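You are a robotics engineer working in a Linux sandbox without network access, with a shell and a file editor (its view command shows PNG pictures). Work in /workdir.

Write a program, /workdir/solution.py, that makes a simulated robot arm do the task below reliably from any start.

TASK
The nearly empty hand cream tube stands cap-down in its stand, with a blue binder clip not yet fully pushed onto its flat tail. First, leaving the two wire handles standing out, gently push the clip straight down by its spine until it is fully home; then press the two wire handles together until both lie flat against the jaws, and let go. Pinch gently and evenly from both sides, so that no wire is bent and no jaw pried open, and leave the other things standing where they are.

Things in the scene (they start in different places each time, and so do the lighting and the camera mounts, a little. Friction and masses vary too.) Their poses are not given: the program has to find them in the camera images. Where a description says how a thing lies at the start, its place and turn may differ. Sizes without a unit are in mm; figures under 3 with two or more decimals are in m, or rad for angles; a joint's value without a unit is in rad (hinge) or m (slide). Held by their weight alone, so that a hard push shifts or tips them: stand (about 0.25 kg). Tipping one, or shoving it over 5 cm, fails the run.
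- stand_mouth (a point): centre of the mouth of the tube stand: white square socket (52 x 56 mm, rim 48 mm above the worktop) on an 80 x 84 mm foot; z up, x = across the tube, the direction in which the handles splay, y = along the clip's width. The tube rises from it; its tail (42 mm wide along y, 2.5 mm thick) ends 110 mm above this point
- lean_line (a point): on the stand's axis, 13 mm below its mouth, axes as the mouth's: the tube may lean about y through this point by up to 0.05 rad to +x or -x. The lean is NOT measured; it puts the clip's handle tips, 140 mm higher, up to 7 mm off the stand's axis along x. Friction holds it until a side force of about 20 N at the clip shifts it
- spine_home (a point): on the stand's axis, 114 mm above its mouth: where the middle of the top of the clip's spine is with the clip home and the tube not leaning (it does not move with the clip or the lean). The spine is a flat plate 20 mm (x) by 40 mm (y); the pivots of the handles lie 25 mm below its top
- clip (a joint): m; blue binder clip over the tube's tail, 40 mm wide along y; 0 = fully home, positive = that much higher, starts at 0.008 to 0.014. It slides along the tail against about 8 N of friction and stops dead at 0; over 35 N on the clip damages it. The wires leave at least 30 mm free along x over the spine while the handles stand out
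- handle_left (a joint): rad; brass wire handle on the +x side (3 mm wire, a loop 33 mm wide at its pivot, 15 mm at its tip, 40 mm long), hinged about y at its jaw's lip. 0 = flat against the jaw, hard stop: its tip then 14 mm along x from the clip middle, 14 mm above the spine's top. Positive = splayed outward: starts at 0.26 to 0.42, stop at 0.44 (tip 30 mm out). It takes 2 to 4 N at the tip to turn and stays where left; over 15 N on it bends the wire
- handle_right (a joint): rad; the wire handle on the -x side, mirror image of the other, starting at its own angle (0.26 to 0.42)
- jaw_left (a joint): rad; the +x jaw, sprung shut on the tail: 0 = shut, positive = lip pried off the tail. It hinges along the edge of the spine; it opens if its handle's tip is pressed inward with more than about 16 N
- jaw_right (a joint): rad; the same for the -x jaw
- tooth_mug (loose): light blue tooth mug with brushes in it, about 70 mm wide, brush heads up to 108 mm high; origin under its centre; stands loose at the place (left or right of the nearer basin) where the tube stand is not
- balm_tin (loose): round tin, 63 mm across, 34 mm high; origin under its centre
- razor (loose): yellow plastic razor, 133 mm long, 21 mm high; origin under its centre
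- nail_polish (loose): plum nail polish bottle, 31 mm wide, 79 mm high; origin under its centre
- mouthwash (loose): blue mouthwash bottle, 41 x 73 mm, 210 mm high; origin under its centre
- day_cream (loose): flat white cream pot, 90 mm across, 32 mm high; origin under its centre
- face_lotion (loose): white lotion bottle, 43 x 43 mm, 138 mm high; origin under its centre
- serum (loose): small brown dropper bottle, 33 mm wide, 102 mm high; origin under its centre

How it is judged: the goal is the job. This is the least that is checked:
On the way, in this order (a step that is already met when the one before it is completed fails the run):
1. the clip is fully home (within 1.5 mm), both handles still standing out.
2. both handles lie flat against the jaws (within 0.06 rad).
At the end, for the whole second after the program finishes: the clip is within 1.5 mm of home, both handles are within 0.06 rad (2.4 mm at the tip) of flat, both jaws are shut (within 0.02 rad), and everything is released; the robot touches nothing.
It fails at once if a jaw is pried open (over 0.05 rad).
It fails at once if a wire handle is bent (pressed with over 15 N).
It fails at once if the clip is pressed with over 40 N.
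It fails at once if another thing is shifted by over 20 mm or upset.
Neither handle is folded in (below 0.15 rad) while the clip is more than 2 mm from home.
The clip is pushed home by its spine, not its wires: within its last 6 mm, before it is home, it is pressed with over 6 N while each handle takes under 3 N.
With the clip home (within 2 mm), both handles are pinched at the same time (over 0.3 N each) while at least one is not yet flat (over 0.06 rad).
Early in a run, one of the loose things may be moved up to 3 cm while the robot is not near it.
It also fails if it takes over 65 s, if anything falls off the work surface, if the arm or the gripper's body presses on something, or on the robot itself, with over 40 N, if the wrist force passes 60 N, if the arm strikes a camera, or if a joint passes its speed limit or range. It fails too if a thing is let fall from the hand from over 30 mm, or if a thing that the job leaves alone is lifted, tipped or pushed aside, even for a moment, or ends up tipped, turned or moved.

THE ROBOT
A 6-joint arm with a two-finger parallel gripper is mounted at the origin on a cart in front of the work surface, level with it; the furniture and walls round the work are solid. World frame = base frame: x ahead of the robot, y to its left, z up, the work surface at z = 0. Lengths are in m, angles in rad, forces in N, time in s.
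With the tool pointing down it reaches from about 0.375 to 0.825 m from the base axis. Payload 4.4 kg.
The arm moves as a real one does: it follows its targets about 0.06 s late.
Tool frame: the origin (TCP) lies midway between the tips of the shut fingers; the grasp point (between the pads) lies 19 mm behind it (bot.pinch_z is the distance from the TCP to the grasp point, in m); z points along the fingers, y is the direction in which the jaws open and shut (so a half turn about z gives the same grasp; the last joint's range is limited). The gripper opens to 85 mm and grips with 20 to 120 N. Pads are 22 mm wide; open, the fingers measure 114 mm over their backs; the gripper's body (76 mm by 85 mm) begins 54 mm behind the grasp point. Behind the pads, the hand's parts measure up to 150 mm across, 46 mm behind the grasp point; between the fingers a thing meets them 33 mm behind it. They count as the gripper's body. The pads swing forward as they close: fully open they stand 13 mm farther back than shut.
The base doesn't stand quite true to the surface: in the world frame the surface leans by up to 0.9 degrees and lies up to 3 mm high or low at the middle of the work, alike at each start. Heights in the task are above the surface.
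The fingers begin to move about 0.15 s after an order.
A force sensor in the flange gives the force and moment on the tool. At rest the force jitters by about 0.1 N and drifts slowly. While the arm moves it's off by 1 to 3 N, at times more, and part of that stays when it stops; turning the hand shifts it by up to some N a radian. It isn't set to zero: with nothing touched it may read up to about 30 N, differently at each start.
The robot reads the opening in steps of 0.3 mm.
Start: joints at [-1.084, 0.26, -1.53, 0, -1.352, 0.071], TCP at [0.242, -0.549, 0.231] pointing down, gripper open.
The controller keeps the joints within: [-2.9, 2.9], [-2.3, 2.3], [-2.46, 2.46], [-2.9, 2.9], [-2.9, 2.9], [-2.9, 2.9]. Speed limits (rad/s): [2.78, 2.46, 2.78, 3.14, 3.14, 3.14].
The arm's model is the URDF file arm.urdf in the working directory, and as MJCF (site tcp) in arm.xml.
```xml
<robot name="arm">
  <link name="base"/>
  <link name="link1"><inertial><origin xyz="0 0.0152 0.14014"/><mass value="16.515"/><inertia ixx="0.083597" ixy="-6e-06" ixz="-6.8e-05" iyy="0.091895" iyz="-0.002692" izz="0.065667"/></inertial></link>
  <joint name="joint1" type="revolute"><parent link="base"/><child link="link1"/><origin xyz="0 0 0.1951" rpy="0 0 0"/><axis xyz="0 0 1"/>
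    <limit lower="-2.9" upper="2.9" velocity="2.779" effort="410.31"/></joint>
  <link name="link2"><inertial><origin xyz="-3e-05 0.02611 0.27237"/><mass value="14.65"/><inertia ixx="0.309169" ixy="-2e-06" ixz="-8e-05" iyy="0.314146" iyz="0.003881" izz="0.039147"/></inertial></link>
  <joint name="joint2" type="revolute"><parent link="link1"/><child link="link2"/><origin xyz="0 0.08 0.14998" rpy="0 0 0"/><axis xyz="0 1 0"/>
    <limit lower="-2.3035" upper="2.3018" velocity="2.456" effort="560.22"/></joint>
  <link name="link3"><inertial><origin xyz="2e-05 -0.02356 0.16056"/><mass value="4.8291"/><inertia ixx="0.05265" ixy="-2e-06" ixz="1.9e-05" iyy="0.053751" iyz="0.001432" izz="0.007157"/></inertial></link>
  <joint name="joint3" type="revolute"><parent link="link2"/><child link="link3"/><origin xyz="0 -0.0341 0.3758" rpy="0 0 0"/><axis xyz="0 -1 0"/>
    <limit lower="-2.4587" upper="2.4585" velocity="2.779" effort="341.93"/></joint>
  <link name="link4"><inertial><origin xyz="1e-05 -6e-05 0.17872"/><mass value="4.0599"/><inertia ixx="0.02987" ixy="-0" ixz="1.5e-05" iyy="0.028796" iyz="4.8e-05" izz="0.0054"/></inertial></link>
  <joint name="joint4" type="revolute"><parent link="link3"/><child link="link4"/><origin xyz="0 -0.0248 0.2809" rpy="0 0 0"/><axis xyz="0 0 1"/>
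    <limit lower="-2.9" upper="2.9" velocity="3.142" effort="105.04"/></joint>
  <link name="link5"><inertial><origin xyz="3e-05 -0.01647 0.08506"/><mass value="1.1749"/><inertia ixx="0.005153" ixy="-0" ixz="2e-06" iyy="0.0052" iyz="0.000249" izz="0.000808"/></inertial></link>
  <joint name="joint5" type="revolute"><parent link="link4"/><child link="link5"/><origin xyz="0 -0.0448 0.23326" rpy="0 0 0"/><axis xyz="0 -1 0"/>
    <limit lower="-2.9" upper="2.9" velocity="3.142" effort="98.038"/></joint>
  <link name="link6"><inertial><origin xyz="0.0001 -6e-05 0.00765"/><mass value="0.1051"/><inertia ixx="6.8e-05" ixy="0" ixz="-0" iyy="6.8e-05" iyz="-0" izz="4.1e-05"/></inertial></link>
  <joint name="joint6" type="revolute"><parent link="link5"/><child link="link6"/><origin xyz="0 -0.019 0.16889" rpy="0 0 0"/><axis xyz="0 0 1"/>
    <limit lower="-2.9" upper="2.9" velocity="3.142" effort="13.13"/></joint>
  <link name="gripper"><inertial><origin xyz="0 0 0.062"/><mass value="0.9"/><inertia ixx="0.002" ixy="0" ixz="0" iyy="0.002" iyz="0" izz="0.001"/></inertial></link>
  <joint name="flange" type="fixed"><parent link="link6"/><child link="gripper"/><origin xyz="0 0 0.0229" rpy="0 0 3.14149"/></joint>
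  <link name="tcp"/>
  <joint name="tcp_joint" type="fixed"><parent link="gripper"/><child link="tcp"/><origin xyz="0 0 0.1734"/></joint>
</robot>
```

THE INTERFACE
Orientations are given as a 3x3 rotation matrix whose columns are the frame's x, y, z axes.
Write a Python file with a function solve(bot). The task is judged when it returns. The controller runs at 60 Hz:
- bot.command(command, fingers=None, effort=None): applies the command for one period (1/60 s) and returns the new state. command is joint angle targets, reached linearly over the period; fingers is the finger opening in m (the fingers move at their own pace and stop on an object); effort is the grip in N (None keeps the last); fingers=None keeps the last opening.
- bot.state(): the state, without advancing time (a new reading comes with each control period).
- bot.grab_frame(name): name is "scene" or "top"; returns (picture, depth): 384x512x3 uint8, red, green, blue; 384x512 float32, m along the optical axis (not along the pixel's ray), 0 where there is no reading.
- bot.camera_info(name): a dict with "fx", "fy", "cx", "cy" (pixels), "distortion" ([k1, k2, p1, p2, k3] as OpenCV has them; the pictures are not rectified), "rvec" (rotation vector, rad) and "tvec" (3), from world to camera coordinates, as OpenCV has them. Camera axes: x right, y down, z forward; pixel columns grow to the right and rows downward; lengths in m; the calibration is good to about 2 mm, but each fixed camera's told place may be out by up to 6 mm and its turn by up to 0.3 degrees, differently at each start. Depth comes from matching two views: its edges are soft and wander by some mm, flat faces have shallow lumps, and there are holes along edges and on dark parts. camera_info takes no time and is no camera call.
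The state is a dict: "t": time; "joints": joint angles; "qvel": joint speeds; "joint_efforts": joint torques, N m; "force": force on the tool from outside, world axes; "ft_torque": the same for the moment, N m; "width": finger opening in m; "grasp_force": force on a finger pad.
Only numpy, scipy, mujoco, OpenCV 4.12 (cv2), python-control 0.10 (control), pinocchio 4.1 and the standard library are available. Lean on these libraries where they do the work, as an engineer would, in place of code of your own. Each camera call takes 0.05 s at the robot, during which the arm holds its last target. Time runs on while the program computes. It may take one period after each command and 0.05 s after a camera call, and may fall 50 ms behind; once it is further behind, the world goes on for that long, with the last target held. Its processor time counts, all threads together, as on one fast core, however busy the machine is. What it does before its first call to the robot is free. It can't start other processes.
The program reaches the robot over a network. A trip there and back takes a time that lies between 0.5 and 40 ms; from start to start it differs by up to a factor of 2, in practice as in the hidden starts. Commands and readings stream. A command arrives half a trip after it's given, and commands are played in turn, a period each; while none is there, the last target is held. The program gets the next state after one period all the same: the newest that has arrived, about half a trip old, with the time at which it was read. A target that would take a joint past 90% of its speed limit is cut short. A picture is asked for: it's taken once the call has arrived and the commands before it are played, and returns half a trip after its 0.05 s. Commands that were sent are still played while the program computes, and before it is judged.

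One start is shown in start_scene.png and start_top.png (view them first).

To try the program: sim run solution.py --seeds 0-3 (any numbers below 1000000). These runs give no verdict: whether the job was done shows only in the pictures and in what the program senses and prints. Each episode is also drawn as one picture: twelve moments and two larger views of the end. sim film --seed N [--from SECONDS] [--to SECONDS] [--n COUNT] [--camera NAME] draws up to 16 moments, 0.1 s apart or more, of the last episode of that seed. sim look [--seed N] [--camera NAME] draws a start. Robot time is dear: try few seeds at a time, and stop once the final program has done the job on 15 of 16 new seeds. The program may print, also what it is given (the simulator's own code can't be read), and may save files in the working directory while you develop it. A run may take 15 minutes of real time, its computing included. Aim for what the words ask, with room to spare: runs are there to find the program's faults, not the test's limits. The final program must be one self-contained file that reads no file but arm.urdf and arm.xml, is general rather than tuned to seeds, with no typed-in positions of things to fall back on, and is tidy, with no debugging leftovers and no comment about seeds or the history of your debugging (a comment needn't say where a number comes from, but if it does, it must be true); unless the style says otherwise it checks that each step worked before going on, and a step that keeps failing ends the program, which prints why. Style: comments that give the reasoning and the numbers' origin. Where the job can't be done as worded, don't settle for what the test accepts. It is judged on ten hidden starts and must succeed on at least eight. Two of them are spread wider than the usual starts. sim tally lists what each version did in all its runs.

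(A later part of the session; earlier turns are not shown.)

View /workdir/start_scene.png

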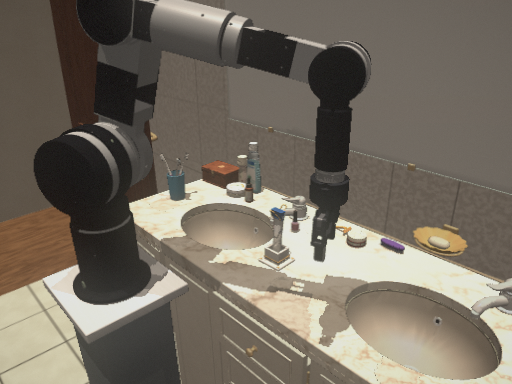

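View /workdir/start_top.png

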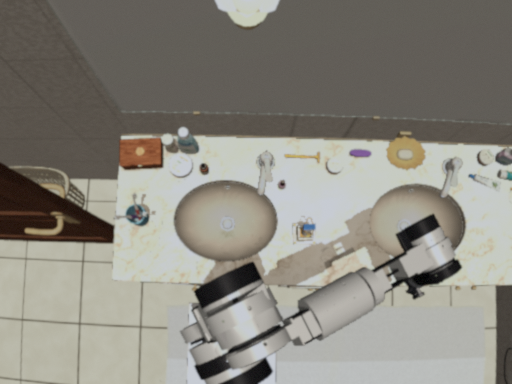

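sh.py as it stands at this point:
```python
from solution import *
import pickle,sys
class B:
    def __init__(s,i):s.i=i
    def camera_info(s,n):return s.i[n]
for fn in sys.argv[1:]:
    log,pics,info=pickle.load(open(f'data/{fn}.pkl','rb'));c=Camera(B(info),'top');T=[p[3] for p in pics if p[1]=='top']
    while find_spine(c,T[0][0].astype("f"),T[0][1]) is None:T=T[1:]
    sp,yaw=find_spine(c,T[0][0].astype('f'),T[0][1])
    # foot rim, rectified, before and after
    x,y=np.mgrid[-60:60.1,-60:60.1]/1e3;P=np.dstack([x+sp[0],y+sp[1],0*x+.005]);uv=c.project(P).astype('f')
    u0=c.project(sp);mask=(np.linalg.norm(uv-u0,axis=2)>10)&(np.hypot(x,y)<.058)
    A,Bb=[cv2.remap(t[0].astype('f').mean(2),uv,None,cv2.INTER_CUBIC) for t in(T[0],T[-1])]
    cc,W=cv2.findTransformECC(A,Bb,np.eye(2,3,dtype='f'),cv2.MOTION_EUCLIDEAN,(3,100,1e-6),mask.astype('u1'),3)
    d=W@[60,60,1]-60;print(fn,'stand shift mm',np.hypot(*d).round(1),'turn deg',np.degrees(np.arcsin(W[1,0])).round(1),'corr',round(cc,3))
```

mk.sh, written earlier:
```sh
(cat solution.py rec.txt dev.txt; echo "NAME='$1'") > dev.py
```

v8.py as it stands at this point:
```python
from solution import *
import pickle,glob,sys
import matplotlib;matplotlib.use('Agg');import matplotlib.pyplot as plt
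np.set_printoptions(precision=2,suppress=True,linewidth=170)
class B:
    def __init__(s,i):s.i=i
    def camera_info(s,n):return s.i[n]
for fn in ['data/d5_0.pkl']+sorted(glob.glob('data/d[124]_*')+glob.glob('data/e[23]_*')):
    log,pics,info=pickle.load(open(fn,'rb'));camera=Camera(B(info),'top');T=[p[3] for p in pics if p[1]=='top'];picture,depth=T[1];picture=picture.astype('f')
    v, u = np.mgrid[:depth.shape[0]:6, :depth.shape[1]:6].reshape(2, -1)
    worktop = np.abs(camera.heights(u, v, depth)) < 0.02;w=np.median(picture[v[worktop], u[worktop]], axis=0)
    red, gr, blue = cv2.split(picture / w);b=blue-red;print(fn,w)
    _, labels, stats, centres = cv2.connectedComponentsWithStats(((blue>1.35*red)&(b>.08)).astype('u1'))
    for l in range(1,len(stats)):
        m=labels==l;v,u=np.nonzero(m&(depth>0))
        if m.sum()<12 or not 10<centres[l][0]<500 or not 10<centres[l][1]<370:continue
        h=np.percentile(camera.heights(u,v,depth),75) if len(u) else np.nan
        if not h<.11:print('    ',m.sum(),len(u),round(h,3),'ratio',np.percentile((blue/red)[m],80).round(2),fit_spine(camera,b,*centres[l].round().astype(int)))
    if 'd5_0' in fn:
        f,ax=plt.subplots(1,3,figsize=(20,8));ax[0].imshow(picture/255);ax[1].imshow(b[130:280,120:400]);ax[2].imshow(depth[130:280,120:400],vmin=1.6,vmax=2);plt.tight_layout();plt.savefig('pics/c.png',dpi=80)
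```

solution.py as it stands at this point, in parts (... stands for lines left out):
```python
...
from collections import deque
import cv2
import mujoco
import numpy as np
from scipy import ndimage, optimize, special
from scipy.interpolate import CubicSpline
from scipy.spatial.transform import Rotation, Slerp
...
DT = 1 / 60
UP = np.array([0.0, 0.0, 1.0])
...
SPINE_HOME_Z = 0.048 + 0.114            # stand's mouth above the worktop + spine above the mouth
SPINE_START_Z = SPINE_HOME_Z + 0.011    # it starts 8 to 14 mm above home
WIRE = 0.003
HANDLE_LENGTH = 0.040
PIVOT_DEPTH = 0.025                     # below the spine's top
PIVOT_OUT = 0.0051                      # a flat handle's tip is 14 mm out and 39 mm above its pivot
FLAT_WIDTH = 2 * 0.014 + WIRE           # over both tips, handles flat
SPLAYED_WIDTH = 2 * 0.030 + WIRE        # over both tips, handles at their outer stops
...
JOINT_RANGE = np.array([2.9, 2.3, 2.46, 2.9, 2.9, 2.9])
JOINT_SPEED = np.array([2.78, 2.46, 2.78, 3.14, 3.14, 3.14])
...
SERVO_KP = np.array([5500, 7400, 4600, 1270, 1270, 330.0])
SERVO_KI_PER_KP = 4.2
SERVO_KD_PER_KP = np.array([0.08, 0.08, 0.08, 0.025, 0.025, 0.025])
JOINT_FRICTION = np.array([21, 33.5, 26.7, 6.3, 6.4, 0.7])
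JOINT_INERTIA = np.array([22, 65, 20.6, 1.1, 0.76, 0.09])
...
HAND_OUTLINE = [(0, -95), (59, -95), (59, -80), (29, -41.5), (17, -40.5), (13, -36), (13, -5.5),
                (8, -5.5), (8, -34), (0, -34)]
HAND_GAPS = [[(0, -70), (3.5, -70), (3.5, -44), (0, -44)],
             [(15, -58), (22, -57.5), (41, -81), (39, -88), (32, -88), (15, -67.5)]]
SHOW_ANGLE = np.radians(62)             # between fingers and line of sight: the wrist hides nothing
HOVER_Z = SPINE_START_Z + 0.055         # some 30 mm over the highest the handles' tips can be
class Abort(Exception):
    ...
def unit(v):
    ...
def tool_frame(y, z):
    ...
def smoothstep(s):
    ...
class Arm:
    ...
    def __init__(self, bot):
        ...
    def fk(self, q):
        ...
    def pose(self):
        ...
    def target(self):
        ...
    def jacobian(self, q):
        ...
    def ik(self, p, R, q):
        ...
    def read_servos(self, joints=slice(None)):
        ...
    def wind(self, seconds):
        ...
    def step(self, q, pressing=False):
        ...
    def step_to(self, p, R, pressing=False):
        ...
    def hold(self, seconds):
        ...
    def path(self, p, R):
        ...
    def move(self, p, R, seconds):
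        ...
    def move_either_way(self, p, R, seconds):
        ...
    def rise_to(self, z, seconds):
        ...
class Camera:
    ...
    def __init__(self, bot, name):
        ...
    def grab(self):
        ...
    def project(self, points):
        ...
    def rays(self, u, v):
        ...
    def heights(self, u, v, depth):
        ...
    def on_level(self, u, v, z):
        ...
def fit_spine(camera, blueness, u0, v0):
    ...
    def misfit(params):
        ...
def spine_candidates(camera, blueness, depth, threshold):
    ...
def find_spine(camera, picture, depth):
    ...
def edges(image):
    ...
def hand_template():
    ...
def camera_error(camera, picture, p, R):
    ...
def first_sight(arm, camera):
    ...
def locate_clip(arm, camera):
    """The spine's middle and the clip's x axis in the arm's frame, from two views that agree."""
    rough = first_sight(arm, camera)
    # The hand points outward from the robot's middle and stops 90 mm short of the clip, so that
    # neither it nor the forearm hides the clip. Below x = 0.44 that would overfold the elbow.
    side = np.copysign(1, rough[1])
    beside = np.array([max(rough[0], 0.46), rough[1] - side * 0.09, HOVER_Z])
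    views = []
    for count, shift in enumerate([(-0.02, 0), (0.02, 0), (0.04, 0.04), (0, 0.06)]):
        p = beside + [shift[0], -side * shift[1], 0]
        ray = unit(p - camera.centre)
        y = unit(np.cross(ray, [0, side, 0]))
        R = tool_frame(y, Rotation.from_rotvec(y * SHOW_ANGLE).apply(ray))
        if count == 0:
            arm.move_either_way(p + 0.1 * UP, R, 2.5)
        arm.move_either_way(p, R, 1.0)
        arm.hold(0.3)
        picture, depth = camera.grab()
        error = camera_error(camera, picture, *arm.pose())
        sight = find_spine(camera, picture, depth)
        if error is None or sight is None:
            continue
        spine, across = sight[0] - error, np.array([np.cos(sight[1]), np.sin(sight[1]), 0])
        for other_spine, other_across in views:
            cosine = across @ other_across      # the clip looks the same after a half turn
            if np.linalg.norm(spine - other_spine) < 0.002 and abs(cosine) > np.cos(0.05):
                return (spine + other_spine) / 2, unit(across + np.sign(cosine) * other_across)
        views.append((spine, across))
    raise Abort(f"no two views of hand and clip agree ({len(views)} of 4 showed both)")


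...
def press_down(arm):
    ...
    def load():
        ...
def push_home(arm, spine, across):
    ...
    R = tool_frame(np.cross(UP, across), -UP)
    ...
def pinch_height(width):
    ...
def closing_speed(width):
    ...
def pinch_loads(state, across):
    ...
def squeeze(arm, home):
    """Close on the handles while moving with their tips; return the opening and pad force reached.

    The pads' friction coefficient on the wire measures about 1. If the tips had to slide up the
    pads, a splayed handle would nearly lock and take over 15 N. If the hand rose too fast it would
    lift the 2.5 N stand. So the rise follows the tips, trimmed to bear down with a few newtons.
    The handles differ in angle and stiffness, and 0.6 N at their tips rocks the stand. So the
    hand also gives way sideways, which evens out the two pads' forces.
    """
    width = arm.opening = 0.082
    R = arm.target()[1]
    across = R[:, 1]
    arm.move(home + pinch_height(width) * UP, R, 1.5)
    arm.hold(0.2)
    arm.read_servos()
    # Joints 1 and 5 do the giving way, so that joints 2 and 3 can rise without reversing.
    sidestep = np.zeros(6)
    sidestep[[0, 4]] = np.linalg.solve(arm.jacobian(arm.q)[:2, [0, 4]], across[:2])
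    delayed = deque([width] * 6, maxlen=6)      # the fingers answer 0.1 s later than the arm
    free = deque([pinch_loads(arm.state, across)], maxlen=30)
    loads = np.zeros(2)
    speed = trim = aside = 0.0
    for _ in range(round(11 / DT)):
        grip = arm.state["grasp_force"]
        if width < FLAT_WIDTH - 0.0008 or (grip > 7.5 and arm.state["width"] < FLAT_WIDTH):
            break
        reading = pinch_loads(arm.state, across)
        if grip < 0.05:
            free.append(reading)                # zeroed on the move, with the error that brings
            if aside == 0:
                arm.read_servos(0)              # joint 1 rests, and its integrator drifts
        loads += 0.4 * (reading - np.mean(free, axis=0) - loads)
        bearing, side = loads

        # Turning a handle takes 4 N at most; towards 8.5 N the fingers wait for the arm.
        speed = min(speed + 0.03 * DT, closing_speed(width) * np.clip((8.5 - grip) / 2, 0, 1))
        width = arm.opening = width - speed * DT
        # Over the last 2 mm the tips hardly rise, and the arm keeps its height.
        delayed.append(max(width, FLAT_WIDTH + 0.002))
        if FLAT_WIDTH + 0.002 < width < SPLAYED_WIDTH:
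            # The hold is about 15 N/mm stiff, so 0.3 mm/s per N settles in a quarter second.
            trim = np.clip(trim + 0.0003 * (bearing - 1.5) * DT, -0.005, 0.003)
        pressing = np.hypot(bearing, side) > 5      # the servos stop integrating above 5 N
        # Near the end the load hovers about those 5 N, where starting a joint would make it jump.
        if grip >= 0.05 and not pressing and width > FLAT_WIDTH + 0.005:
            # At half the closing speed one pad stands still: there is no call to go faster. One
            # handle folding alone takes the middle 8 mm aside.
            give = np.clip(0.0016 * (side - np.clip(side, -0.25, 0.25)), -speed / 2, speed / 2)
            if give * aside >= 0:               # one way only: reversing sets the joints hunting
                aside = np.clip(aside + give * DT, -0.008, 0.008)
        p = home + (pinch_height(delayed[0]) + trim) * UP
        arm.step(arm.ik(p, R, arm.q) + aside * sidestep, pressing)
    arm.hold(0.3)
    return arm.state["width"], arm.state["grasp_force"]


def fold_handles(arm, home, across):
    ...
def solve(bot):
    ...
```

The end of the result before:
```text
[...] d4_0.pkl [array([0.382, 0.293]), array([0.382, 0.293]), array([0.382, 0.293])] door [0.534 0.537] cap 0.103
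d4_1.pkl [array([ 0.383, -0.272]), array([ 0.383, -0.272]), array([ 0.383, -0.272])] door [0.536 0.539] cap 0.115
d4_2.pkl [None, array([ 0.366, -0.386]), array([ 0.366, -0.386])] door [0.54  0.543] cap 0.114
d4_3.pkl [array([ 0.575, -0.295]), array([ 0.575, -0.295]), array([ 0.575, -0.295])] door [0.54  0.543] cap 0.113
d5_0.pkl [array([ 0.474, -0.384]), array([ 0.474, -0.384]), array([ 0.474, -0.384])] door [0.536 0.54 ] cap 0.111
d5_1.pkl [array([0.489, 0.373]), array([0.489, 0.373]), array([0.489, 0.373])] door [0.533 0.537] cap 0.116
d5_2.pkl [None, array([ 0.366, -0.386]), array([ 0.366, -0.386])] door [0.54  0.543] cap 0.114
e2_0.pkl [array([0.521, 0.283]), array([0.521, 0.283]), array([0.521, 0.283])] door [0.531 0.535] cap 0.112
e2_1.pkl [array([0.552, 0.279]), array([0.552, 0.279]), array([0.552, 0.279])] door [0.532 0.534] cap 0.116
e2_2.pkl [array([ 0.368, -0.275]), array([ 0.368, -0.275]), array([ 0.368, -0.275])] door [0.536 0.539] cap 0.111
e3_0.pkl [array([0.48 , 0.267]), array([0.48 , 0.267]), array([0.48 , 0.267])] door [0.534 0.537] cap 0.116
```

```bash
cd /workdir; python3 - <<'E'
s=open('solution.py').read()
def rep(a,b):
    global s
    assert s.count(a)==1,a
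    s=s.replace(a,b)
rep("hides the clip. Below x = 0.44 that would overfold the elbow.","hides the clip. It keeps to x >= 0.44 to spare the elbow's range.")
rep("is about 15 N/mm stiff, so 0.3 mm/s per N settles in a quarter second","measures 15 to 20 N/mm, so 0.3 mm/s per N settles in about 0.2 s")
open('solution.py','w').write(s)
E
sed -n '/^def pinch_height/,$p' solution.py; sim run solution.py --seeds 100-107
```

```text
def pinch_height(width):
    """TCP height over the spine that keeps the handles' tips 11 mm up the pads at this opening.

    The tips rise on their arcs, and the pads swing forward as on a 57 mm link, which gives the
    stated 13 mm between open and shut. Wider than the handles can splay, the line goes on straight.
    """
    reach = min(width, SPLAYED_WIDTH)
    tip = np.sqrt(HANDLE_LENGTH ** 2 - ((reach - WIRE) / 2 - PIVOT_OUT) ** 2) - PIVOT_DEPTH
    setback = 0.0567 - np.sqrt(0.057 ** 2 - (reach / 2 - 0.0055) ** 2)
    return tip - setback - 0.011 - 0.7 * (width - reach)


def closing_speed(width):
    """Brisk in the run-up and steady on the wires, so that the rising arm never slows enough to
    stick and slip (below some 2 mm/s), and down to 1 mm/s before the handles come flat."""
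    return np.interp(width, [FLAT_WIDTH + 0.0005, FLAT_WIDTH + 0.004, 0.045, 0.064, 0.080],
                     [0.001, 0.009, 0.008, 0.0055, 0.012])


def pinch_loads(state, across):
    """Upward and sideways force on the pads, not yet zeroed.

    The sensor's moving error acts within some 60 mm of the flange and the wires act 162 mm below
    it, so the moment gives the side force with a third of the error of the force reading.
    """
    return np.array([state["force"][2], np.cross(UP, state["ft_torque"]) @ across / 0.162])


def squeeze(arm, home):
    """Close on the handles while moving with their tips; return the opening and pad force reached.

    The pads' friction coefficient on the wire measures about 1. If the tips had to slide up the
    pads, a splayed handle would nearly lock and take over 15 N. If the hand rose too fast it would
    lift the 2.5 N stand. So the rise follows the tips, trimmed to bear down with a few newtons.
    The handles differ in angle and stiffness, and 0.6 N at their tips rocks the stand. So the
    hand also gives way sideways, which evens out the two pads' forces.
    """
    width = arm.opening = 0.082
    R = arm.target()[1]
    across = R[:, 1]
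    arm.move(home + pinch_height(width) * UP, R, 1.5)
    arm.hold(0.2)
    arm.read_servos()
    # Joints 1 and 5 do the giving way, so that joints 2 and 3 can rise without reversing.
    sidestep = np.zeros(6)
    sidestep[[0, 4]] = np.linalg.solve(arm.jacobian(arm.q)[:2, [0, 4]], across[:2])
    delayed = deque([width] * 6, maxlen=6)      # the fingers answer 0.1 s later than the arm
    free = deque([pinch_loads(arm.state, across)], maxlen=30)
    loads = np.zeros(2)
    speed = trim = aside = 0.0
    for _ in range(round(11 / DT)):
        grip = arm.state["grasp_force"]
        if width < FLAT_WIDTH - 0.0008 or (grip > 7.5 and arm.state["width"] < FLAT_WIDTH):
            break
        reading = pinch_loads(arm.state, across)
        if grip < 0.05:
            free.append(reading)                # zeroed on the move, with the error that brings
            if aside == 0:
                arm.read_servos(0)              # joint 1 rests, and its integrator drifts
        loads += 0.4 * (reading - np.mean(free, axis=0) - loads)
        bearing, side = loads

        # Turning a handle takes 4 N at most; towards 8.5 N the fingers wait for the arm.
        speed = min(speed + 0.03 * DT, closing_speed(width) * np.clip((8.5 - grip) / 2, 0, 1))
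        width = arm.opening = width - speed * DT
        # Over the last 2 mm the tips hardly rise, and the arm keeps its height.
        delayed.append(max(width, FLAT_WIDTH + 0.002))
        if FLAT_WIDTH + 0.002 < width < SPLAYED_WIDTH:
            # The hold measures 15 to 20 N/mm, so 0.3 mm/s per N settles in about 0.2 s.
            trim = np.clip(trim + 0.0003 * (bearing - 1.5) * DT, -0.005, 0.003)
        pressing = np.hypot(bearing, side) > 5      # the servos stop integrating above 5 N
        # Near the end the load hovers about those 5 N, where starting a joint would make it jump.
        if grip >= 0.05 and not pressing and width > FLAT_WIDTH + 0.005:
            # At half the closing speed one pad stands still: there is no call to go faster. One
            # handle folding alone takes the middle 8 mm aside.
            give = np.clip(0.0016 * (side - np.clip(side, -0.25, 0.25)), -speed / 2, speed / 2)
            if give * aside >= 0:               # one way only: reversing sets the joints hunting
                aside = np.clip(aside + give * DT, -0.008, 0.008)
        p = home + (pinch_height(delayed[0]) + trim) * UP
        arm.step(arm.ik(p, R, arm.q) + aside * sidestep, pressing)
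    arm.hold(0.3)
    return arm.state["width"], arm.state["grasp_force"]


def fold_handles(arm, home, across):
    """Pinch both handles flat and let go."""
    arm.opening = 0.082
    arm.move_either_way(home + 0.04 * UP, tool_frame(across, -UP), 1.3)
    for _ in range(2):
        width, grip = squeeze(arm, home)
        arm.opening = 0.082
        arm.hold(0.8)
        # Wires that press on pads no further apart than this are both flat.
        if width < FLAT_WIDTH + 0.0003 and grip > 1.5:
            print(f"handles flat: pads {width * 1000:.1f} mm apart, pressing with {grip:.1f} N")
            return
    raise Abort(f"the handles did not come flat (pads {width * 1000:.1f} mm apart, {grip:.1f} N)")


def solve(bot):
    arm = Arm(bot)
    camera = Camera(bot, "top")
    try:
        spine, across = locate_clip(arm, camera)
        home_z = push_home(arm, spine, across)
        # The touch tells how high the worktop really is, and with that where along the slanting
        # line of sight the spine lay.
        ray = spine - camera.centre
        home = spine + ray / ray[2] * (home_z - SPINE_HOME_Z)
        home[2] = home_z
        fold_handles(arm, home, across)
    except Abort as reason:
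        print(f"stopped: {reason}")
    arm.rise_to(max(arm.target()[0][2], HOVER_Z + 0.02), 1.5)
    arm.hold(0.2)
seed 100: ran (37.05 s)
  peaks (forces smoothed over 0.04 s; joint_speed as a share of its limit): {'wrist_N': 14.75, 'joint_speed': 0.5}
  printed:
    clip slid 14.1 mm to its stop at z = 0.1621
    handles flat: pads 30.4 mm apart, pressing with 4.9 N
seed 101: ran (40.67 s, 0.15 s of it while the program computed)
  peaks (forces smoothed over 0.04 s; joint_speed as a share of its limit): {'wrist_N': 14.93, 'joint_speed': 0.5}
  printed:
    clip slid 13.0 mm to its stop at z = 0.1614
    handles flat: pads 30.4 mm apart, pressing with 5.6 N
seed 102: ran (35.76 s, 0.2 s of it while the program computed)
  peaks (forces smoothed over 0.04 s; joint_speed as a share of its limit): {'wrist_N': 16.16, 'joint_speed': 0.5}
  printed:
    clip slid 8.8 mm to its stop at z = 0.1625
    handles flat: pads 30.4 mm apart, pressing with 4.8 N
seed 103: ran (38.58 s, 1.28 s of it while the program computed)
  peaks (forces smoothed over 0.04 s; joint_speed as a share of its limit): {'wrist_N': 15.55, 'joint_speed': 0.5}
  printed:
    clip slid 11.0 mm to its stop at z = 0.1620
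    handles flat: pads 30.4 mm apart, pressing with 5.0 N
seed 104: ran (35.49 s)
  peaks (forces smoothed over 0.04 s; joint_speed as a share of its limit): {'wrist_N': 16.18, 'joint_speed': 0.5}
  printed:
    clip slid 8.6 mm to its stop at z = 0.1629
    handles flat: pads 30.4 mm apart, pressing with 4.7 N
seed 105: ran (37.0 s)
  peaks (forces smoothed over 0.04 s; joint_speed as a share of its limit): {'wrist_N': 14.94, 'joint_speed': 0.5}
  printed:
    clip slid 11.4 mm to its stop at z = 0.1622
    handles flat: pads 30.4 mm apart, pressing with 5.0 N
seed 106: ran (40.36 s)
  peaks (forces smoothed over 0.04 s; joint_speed as a share of its limit): {'wrist_N': 16.35, 'joint_speed': 0.5}
  printed:
    clip slid 12.0 mm to its stop at z = 0.1611
    handles flat: pads 30.4 mm apart, pressing with 4.5 N
seed 107: ran (36.56 s, 0.23 s of it while the program computed)
  peaks (forces smoothed over 0.04 s; joint_speed as a share of its limit): {'wrist_N': 14.88, 'joint_speed': 0.5}
  printed:
    clip slid 9.5 mm to its stop at z = 0.1620
    handles flat: pads 30.4 mm apart, pressing with 4.9 N
seed 100 drawn, picture: /workdir/pics/film_34_100.png
seed 101 drawn, picture: /workdir/pics/film_34_101.png
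seed 102 drawn, picture: /workdir/pics/film_34_102.png
seed 103 drawn, picture: /workdir/pics/film_34_103.png
seed 104 drawn, picture: /workdir/pics/film_34_104.png
seed 105 drawn, picture: /workdir/pics/film_34_105.png
seed 106 drawn, picture: /workdir/pics/film_34_106.png
seed 107 drawn, picture: /workdir/pics/film_34_107.png
8 run
```

```bash
cd /workdir; sim run solution.py --seeds 108-115 | grep -v -e printed -e drawn; python3 -c "
import cv2;print(cv2.imread('pics/film_34_101.png').shape)"
```

View /workdir/pics/film_34_101.png

```text
seed 108: ran (36.57 s, 0.3 s of it while the program computed)
  peaks (forces smoothed over 0.04 s; joint_speed as a share of its limit): {'wrist_N': 14.73, 'joint_speed': 0.5}
    clip slid 11.3 mm to its stop at z = 0.1626
    handles flat: pads 30.4 mm apart, pressing with 4.9 N
seed 109: ran (41.54 s, 0.63 s of it while the program computed)
  peaks (forces smoothed over 0.04 s; joint_speed as a share of its limit): {'wrist_N': 16.7, 'joint_speed': 0.5}
    clip slid 13.9 mm to its stop at z = 0.1606
    handles flat: pads 30.4 mm apart, pressing with 4.5 N
seed 110: ran (39.35 s, 0.8 s of it while the program computed)
  peaks (forces smoothed over 0.04 s; joint_speed as a share of its limit): {'wrist_N': 23.26, 'joint_speed': 0.5}
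    clip slid 11.4 mm to its stop at z = 0.1603
    handles flat: pads 30.4 mm apart, pressing with 4.9 N
seed 111: ran (36.41 s, 0.42 s of it while the program computed)
  peaks (forces smoothed over 0.04 s; joint_speed as a share of its limit): {'wrist_N': 16.63, 'joint_speed': 0.5}
    clip slid 10.2 mm to its stop at z = 0.1625
    handles flat: pads 30.4 mm apart, pressing with 5.1 N
seed 112: ran (35.19 s)
  peaks (forces smoothed over 0.04 s; joint_speed as a share of its limit): {'wrist_N': 15.06, 'joint_speed': 0.5}
    clip slid 8.5 mm to its stop at z = 0.1637
    handles flat: pads 30.4 mm apart, pressing with 4.9 N
seed 113: ran (36.08 s)
  peaks (forces smoothed over 0.04 s; joint_speed as a share of its limit): {'wrist_N': 16.27, 'joint_speed': 0.5}
    clip slid 11.1 mm to its stop at z = 0.1626
    handles flat: pads 30.4 mm apart, pressing with 5.0 N
seed 114: ran (37.87 s, 0.22 s of it while the program computed)
  peaks (forces smoothed over 0.04 s; joint_speed as a share of its limit): {'wrist_N': 14.95, 'joint_speed': 0.5}
    clip slid 9.2 mm to its stop at z = 0.1599
    handles flat: pads 30.4 mm apart, pressing with 5.4 N
seed 115: ran (39.45 s, 1.39 s of it while the program computed)
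  peaks (forces smoothed over 0.04 s; joint_speed as a share of its limit): {'wrist_N': 14.74, 'joint_speed': 0.5}
    clip slid 8.9 mm to its stop at z = 0.1603
    handles flat: pads 30.4 mm apart, pressing with 5.0 N
8 run
(1125, 1200, 3)
```

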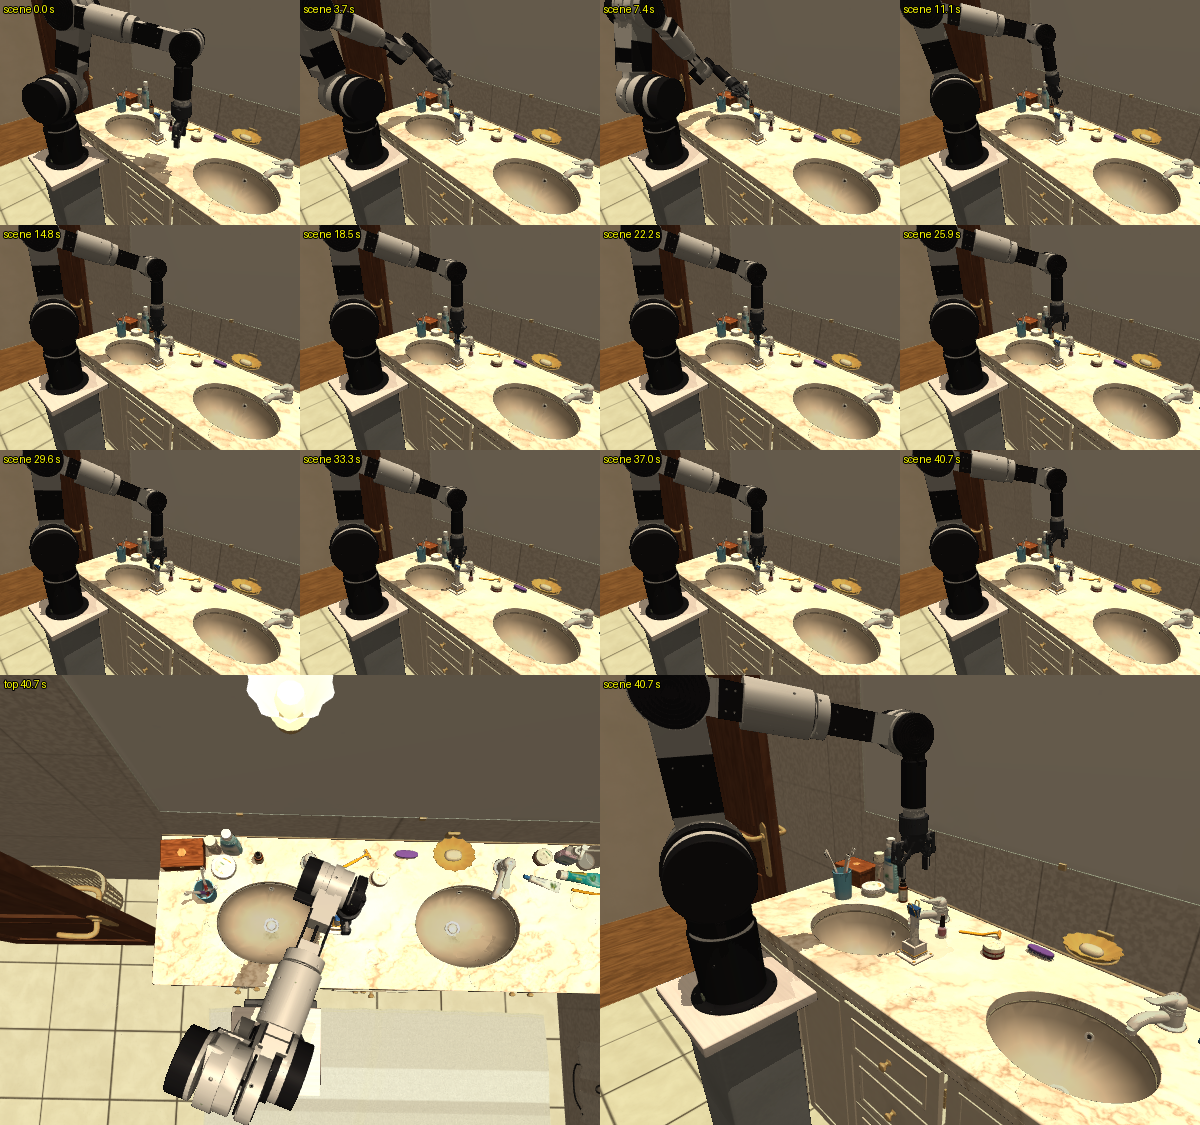

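```bash
cd /workdir; python3 - <<'E'
import cv2,glob,numpy as np
T=[]
for s in range(100,116):
    im=cv2.imread(sorted(glob.glob(f'pics/film_*_{s}.png'))[-1])[675:,600:]
    b=im.astype(int);m=((b[...,0]>1.6*b[...,2])&(b[...,0]>1.25*b[...,1])&(b[...,0]>45)&(b[...,1]>1.2*b[...,2])).astype('f');m[:150]=0;m[330:]=0;m[:,430:]=0
    v,u=np.unravel_index(cv2.GaussianBlur(m,(0,0),3).argmax(),m.shape)
    c=cv2.resize(im[v-22:v+72,u-26:u+26],None,fx=4.4,fy=4.4,interpolation=cv2.INTER_CUBIC);cv2.putText(c,str(s),(3,18),0,.6,(0,255,255),2);T.append(c)
cv2.imwrite('pics/c.png',np.vstack([np.hstack(T[:8]),np.hstack(T[8:])]))
E
sh mk.sh d6; sim run dev.py --seeds 110; python3 pl.py d6_0; python3 sh.py d6_0
```

View /workdir/pics/c.png

View /workdir/pics/a.png

```text
seed 110: ran (41.39 s, 0.11 s of it while the program computed)
  peaks (forces smoothed over 0.04 s; joint_speed as a share of its limit): {'wrist_N': 14.78, 'joint_speed': 0.5}
  printed:
    camera_error [-0.0117 -0.0016  0.    ]
    camera_error [-0.0117 -0.002   0.    ]
    locate_clip [ 0.526  -0.3174  0.173  -0.9918 -0.1278  0.    ]
    clip slid 11.2 mm to its stop at z = 0.1605
    handles flat: pads 30.4 mm apart, pressing with 4.9 N
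    saved d6 0
seed 110 drawn, picture: /workdir/pics/film_43_110.png
1 run
d6_0 push peak 14.5 plateau 8.0 swerve 0.6 | pinch N 4.9 Fz -1.6..8.9 first 54.3 both 51.9
d6_0 stand shift mm 0.5 turn deg -0.4 corr 0.996
```

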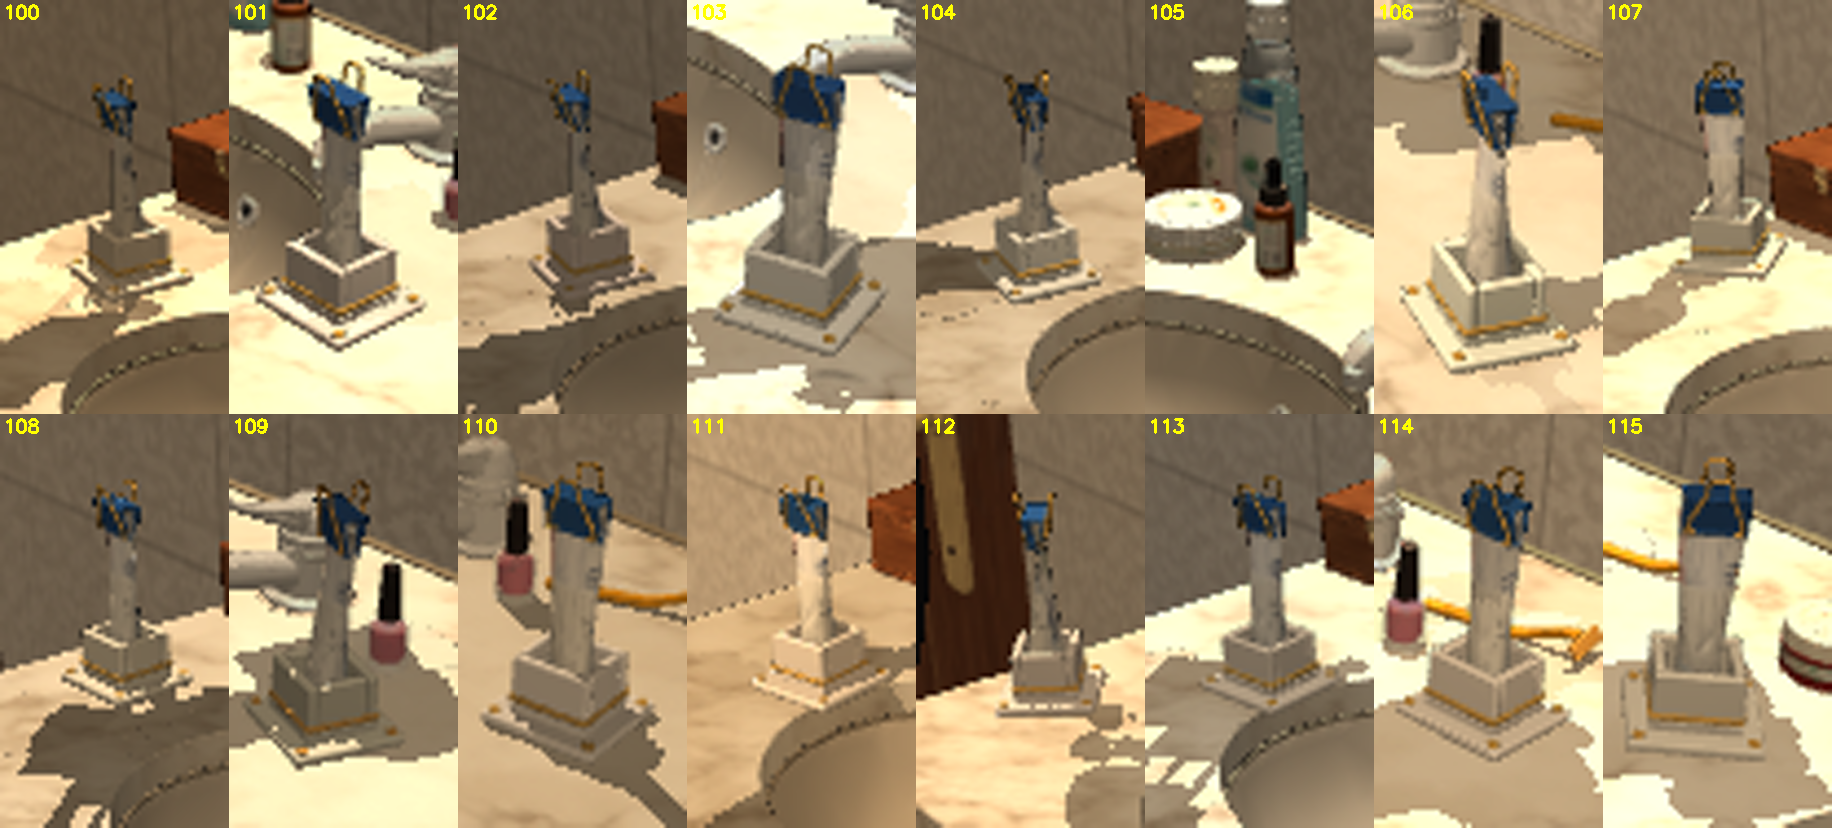

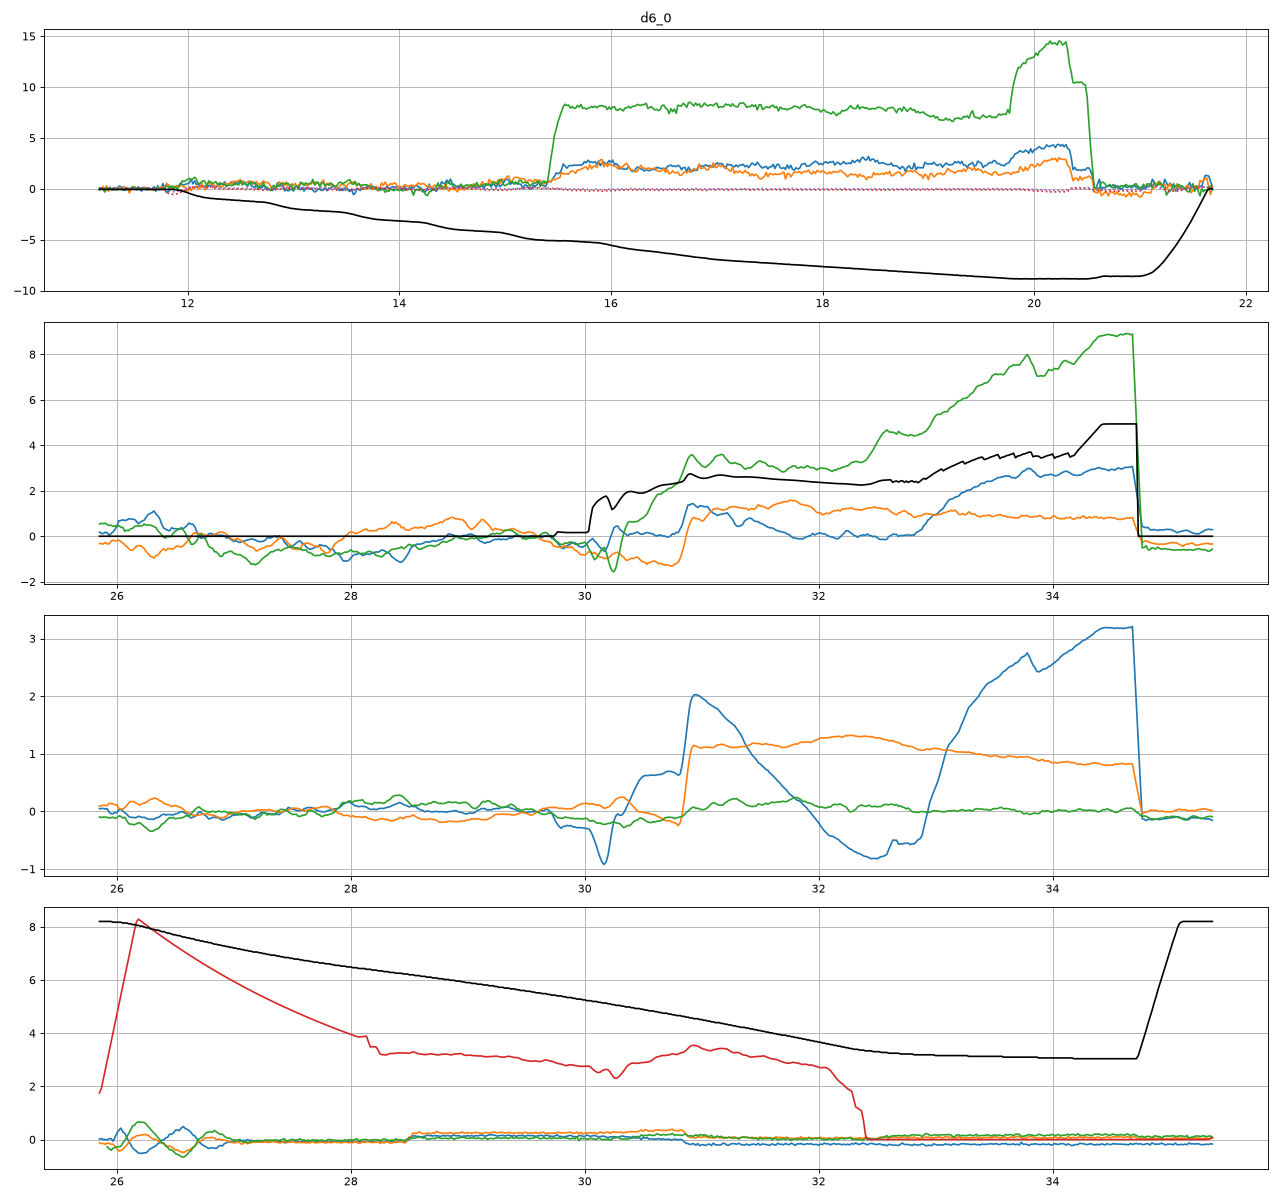

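```bash
cd /workdir; python3 -c "
import cv2;im=cv2.imread('pics/film_34_105.png')[675:,600:];cv2.imwrite('pics/c.png',cv2.resize(im[120:290,150:400],None,fx=4.5,fy=4.5,interpolation=cv2.INTER_CUBIC))"; sim tally | tail -30; mkdir -p dev; mv v*.py t[0-9].py exp*.py c2.py core.py cap.py id.py p[lj].py sh.py dev.py sol_v2.py *.txt mk.sh data dev/; rm -rf __pycache__; ls; wc -l solution.py
```

View /workdir/pics/c.png

```text
version 1, cap.py: 4 runs, on seeds 0-3; peak wrist force 0 N, highest fall 0 mm, largest shift of a thing to be left alone 0 mm
version 2, exp1.py: 1 runs, on seeds 0; peak wrist force 2 N, highest fall 0 mm, largest shift of a thing to be left alone 0 mm
version 3, exp2.py: 3 runs, on seeds 4-6; peak wrist force 1 N, highest fall 0 mm, largest shift of a thing to be left alone 0 mm
version 4, exp3.py: 1 runs, on seeds 2; peak wrist force 17 N, highest fall 0 mm, largest shift of a thing to be left alone 0 mm
version 5, dev.py: 3 runs, on seeds 0,3,5; peak wrist force 17 N, highest fall 0 mm, largest shift of a thing to be left alone 0 mm
version 6, dev.py: 4 runs, on seeds 10-13; peak wrist force 18 N, highest fall 0 mm, largest shift of a thing to be left alone 0 mm
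version 7, dev.py: 3 runs, on seeds 11-13; peak wrist force 16 N, highest fall 0 mm, largest shift of a thing to be left alone 0 mm
version 8, dev.py: 4 runs, on seeds 11-14; peak wrist force 18 N, highest fall 0 mm, largest shift of a thing to be left alone 0 mm
version 9, dev.py: 3 runs, on seeds 10,12,15; peak wrist force 17 N, highest fall 0 mm, largest shift of a thing to be left alone 0 mm
version 10, solution.py as it stands: 16 runs, on seeds 100-115; peak wrist force 23 N, highest fall 0 mm, largest shift of a thing to be left alone 0 mm
version 11, dev.py: 1 runs, on seeds 110; peak wrist force 15 N, highest fall 0 mm, largest shift of a thing to be left alone 0 mm
arm.urdf
arm.xml
dev
pics
solution.py
start_scene.png
start_top.png
562 solution.py
```

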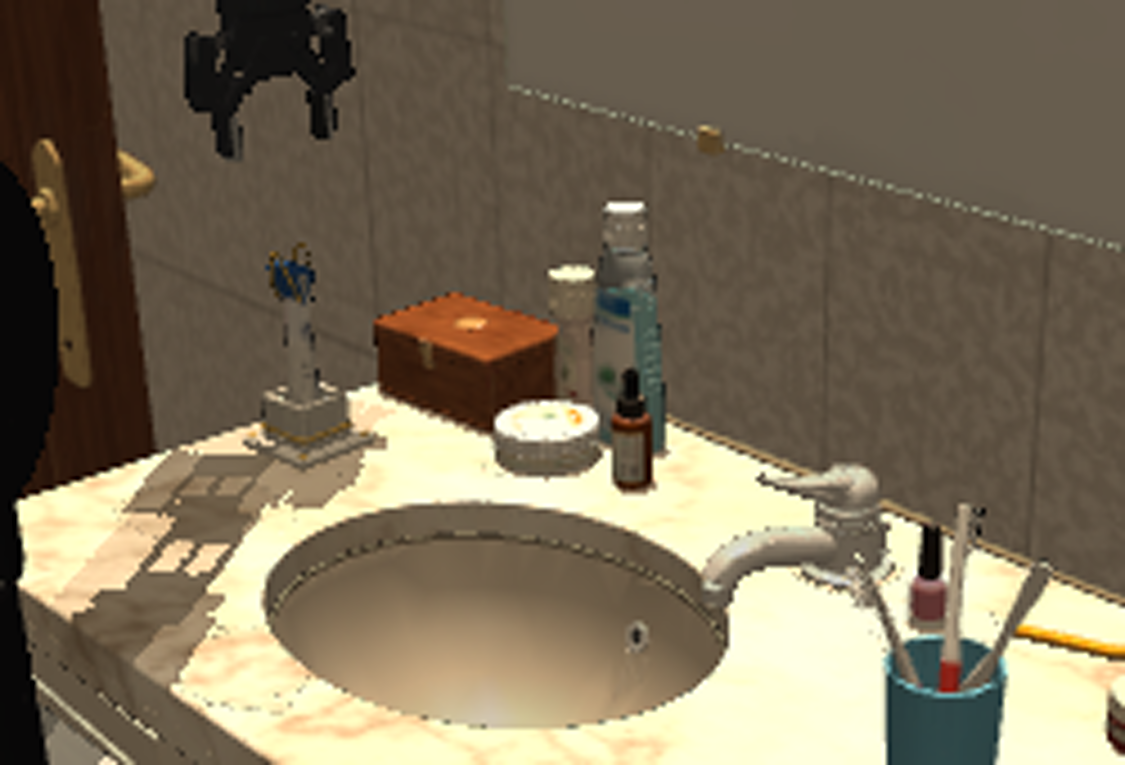

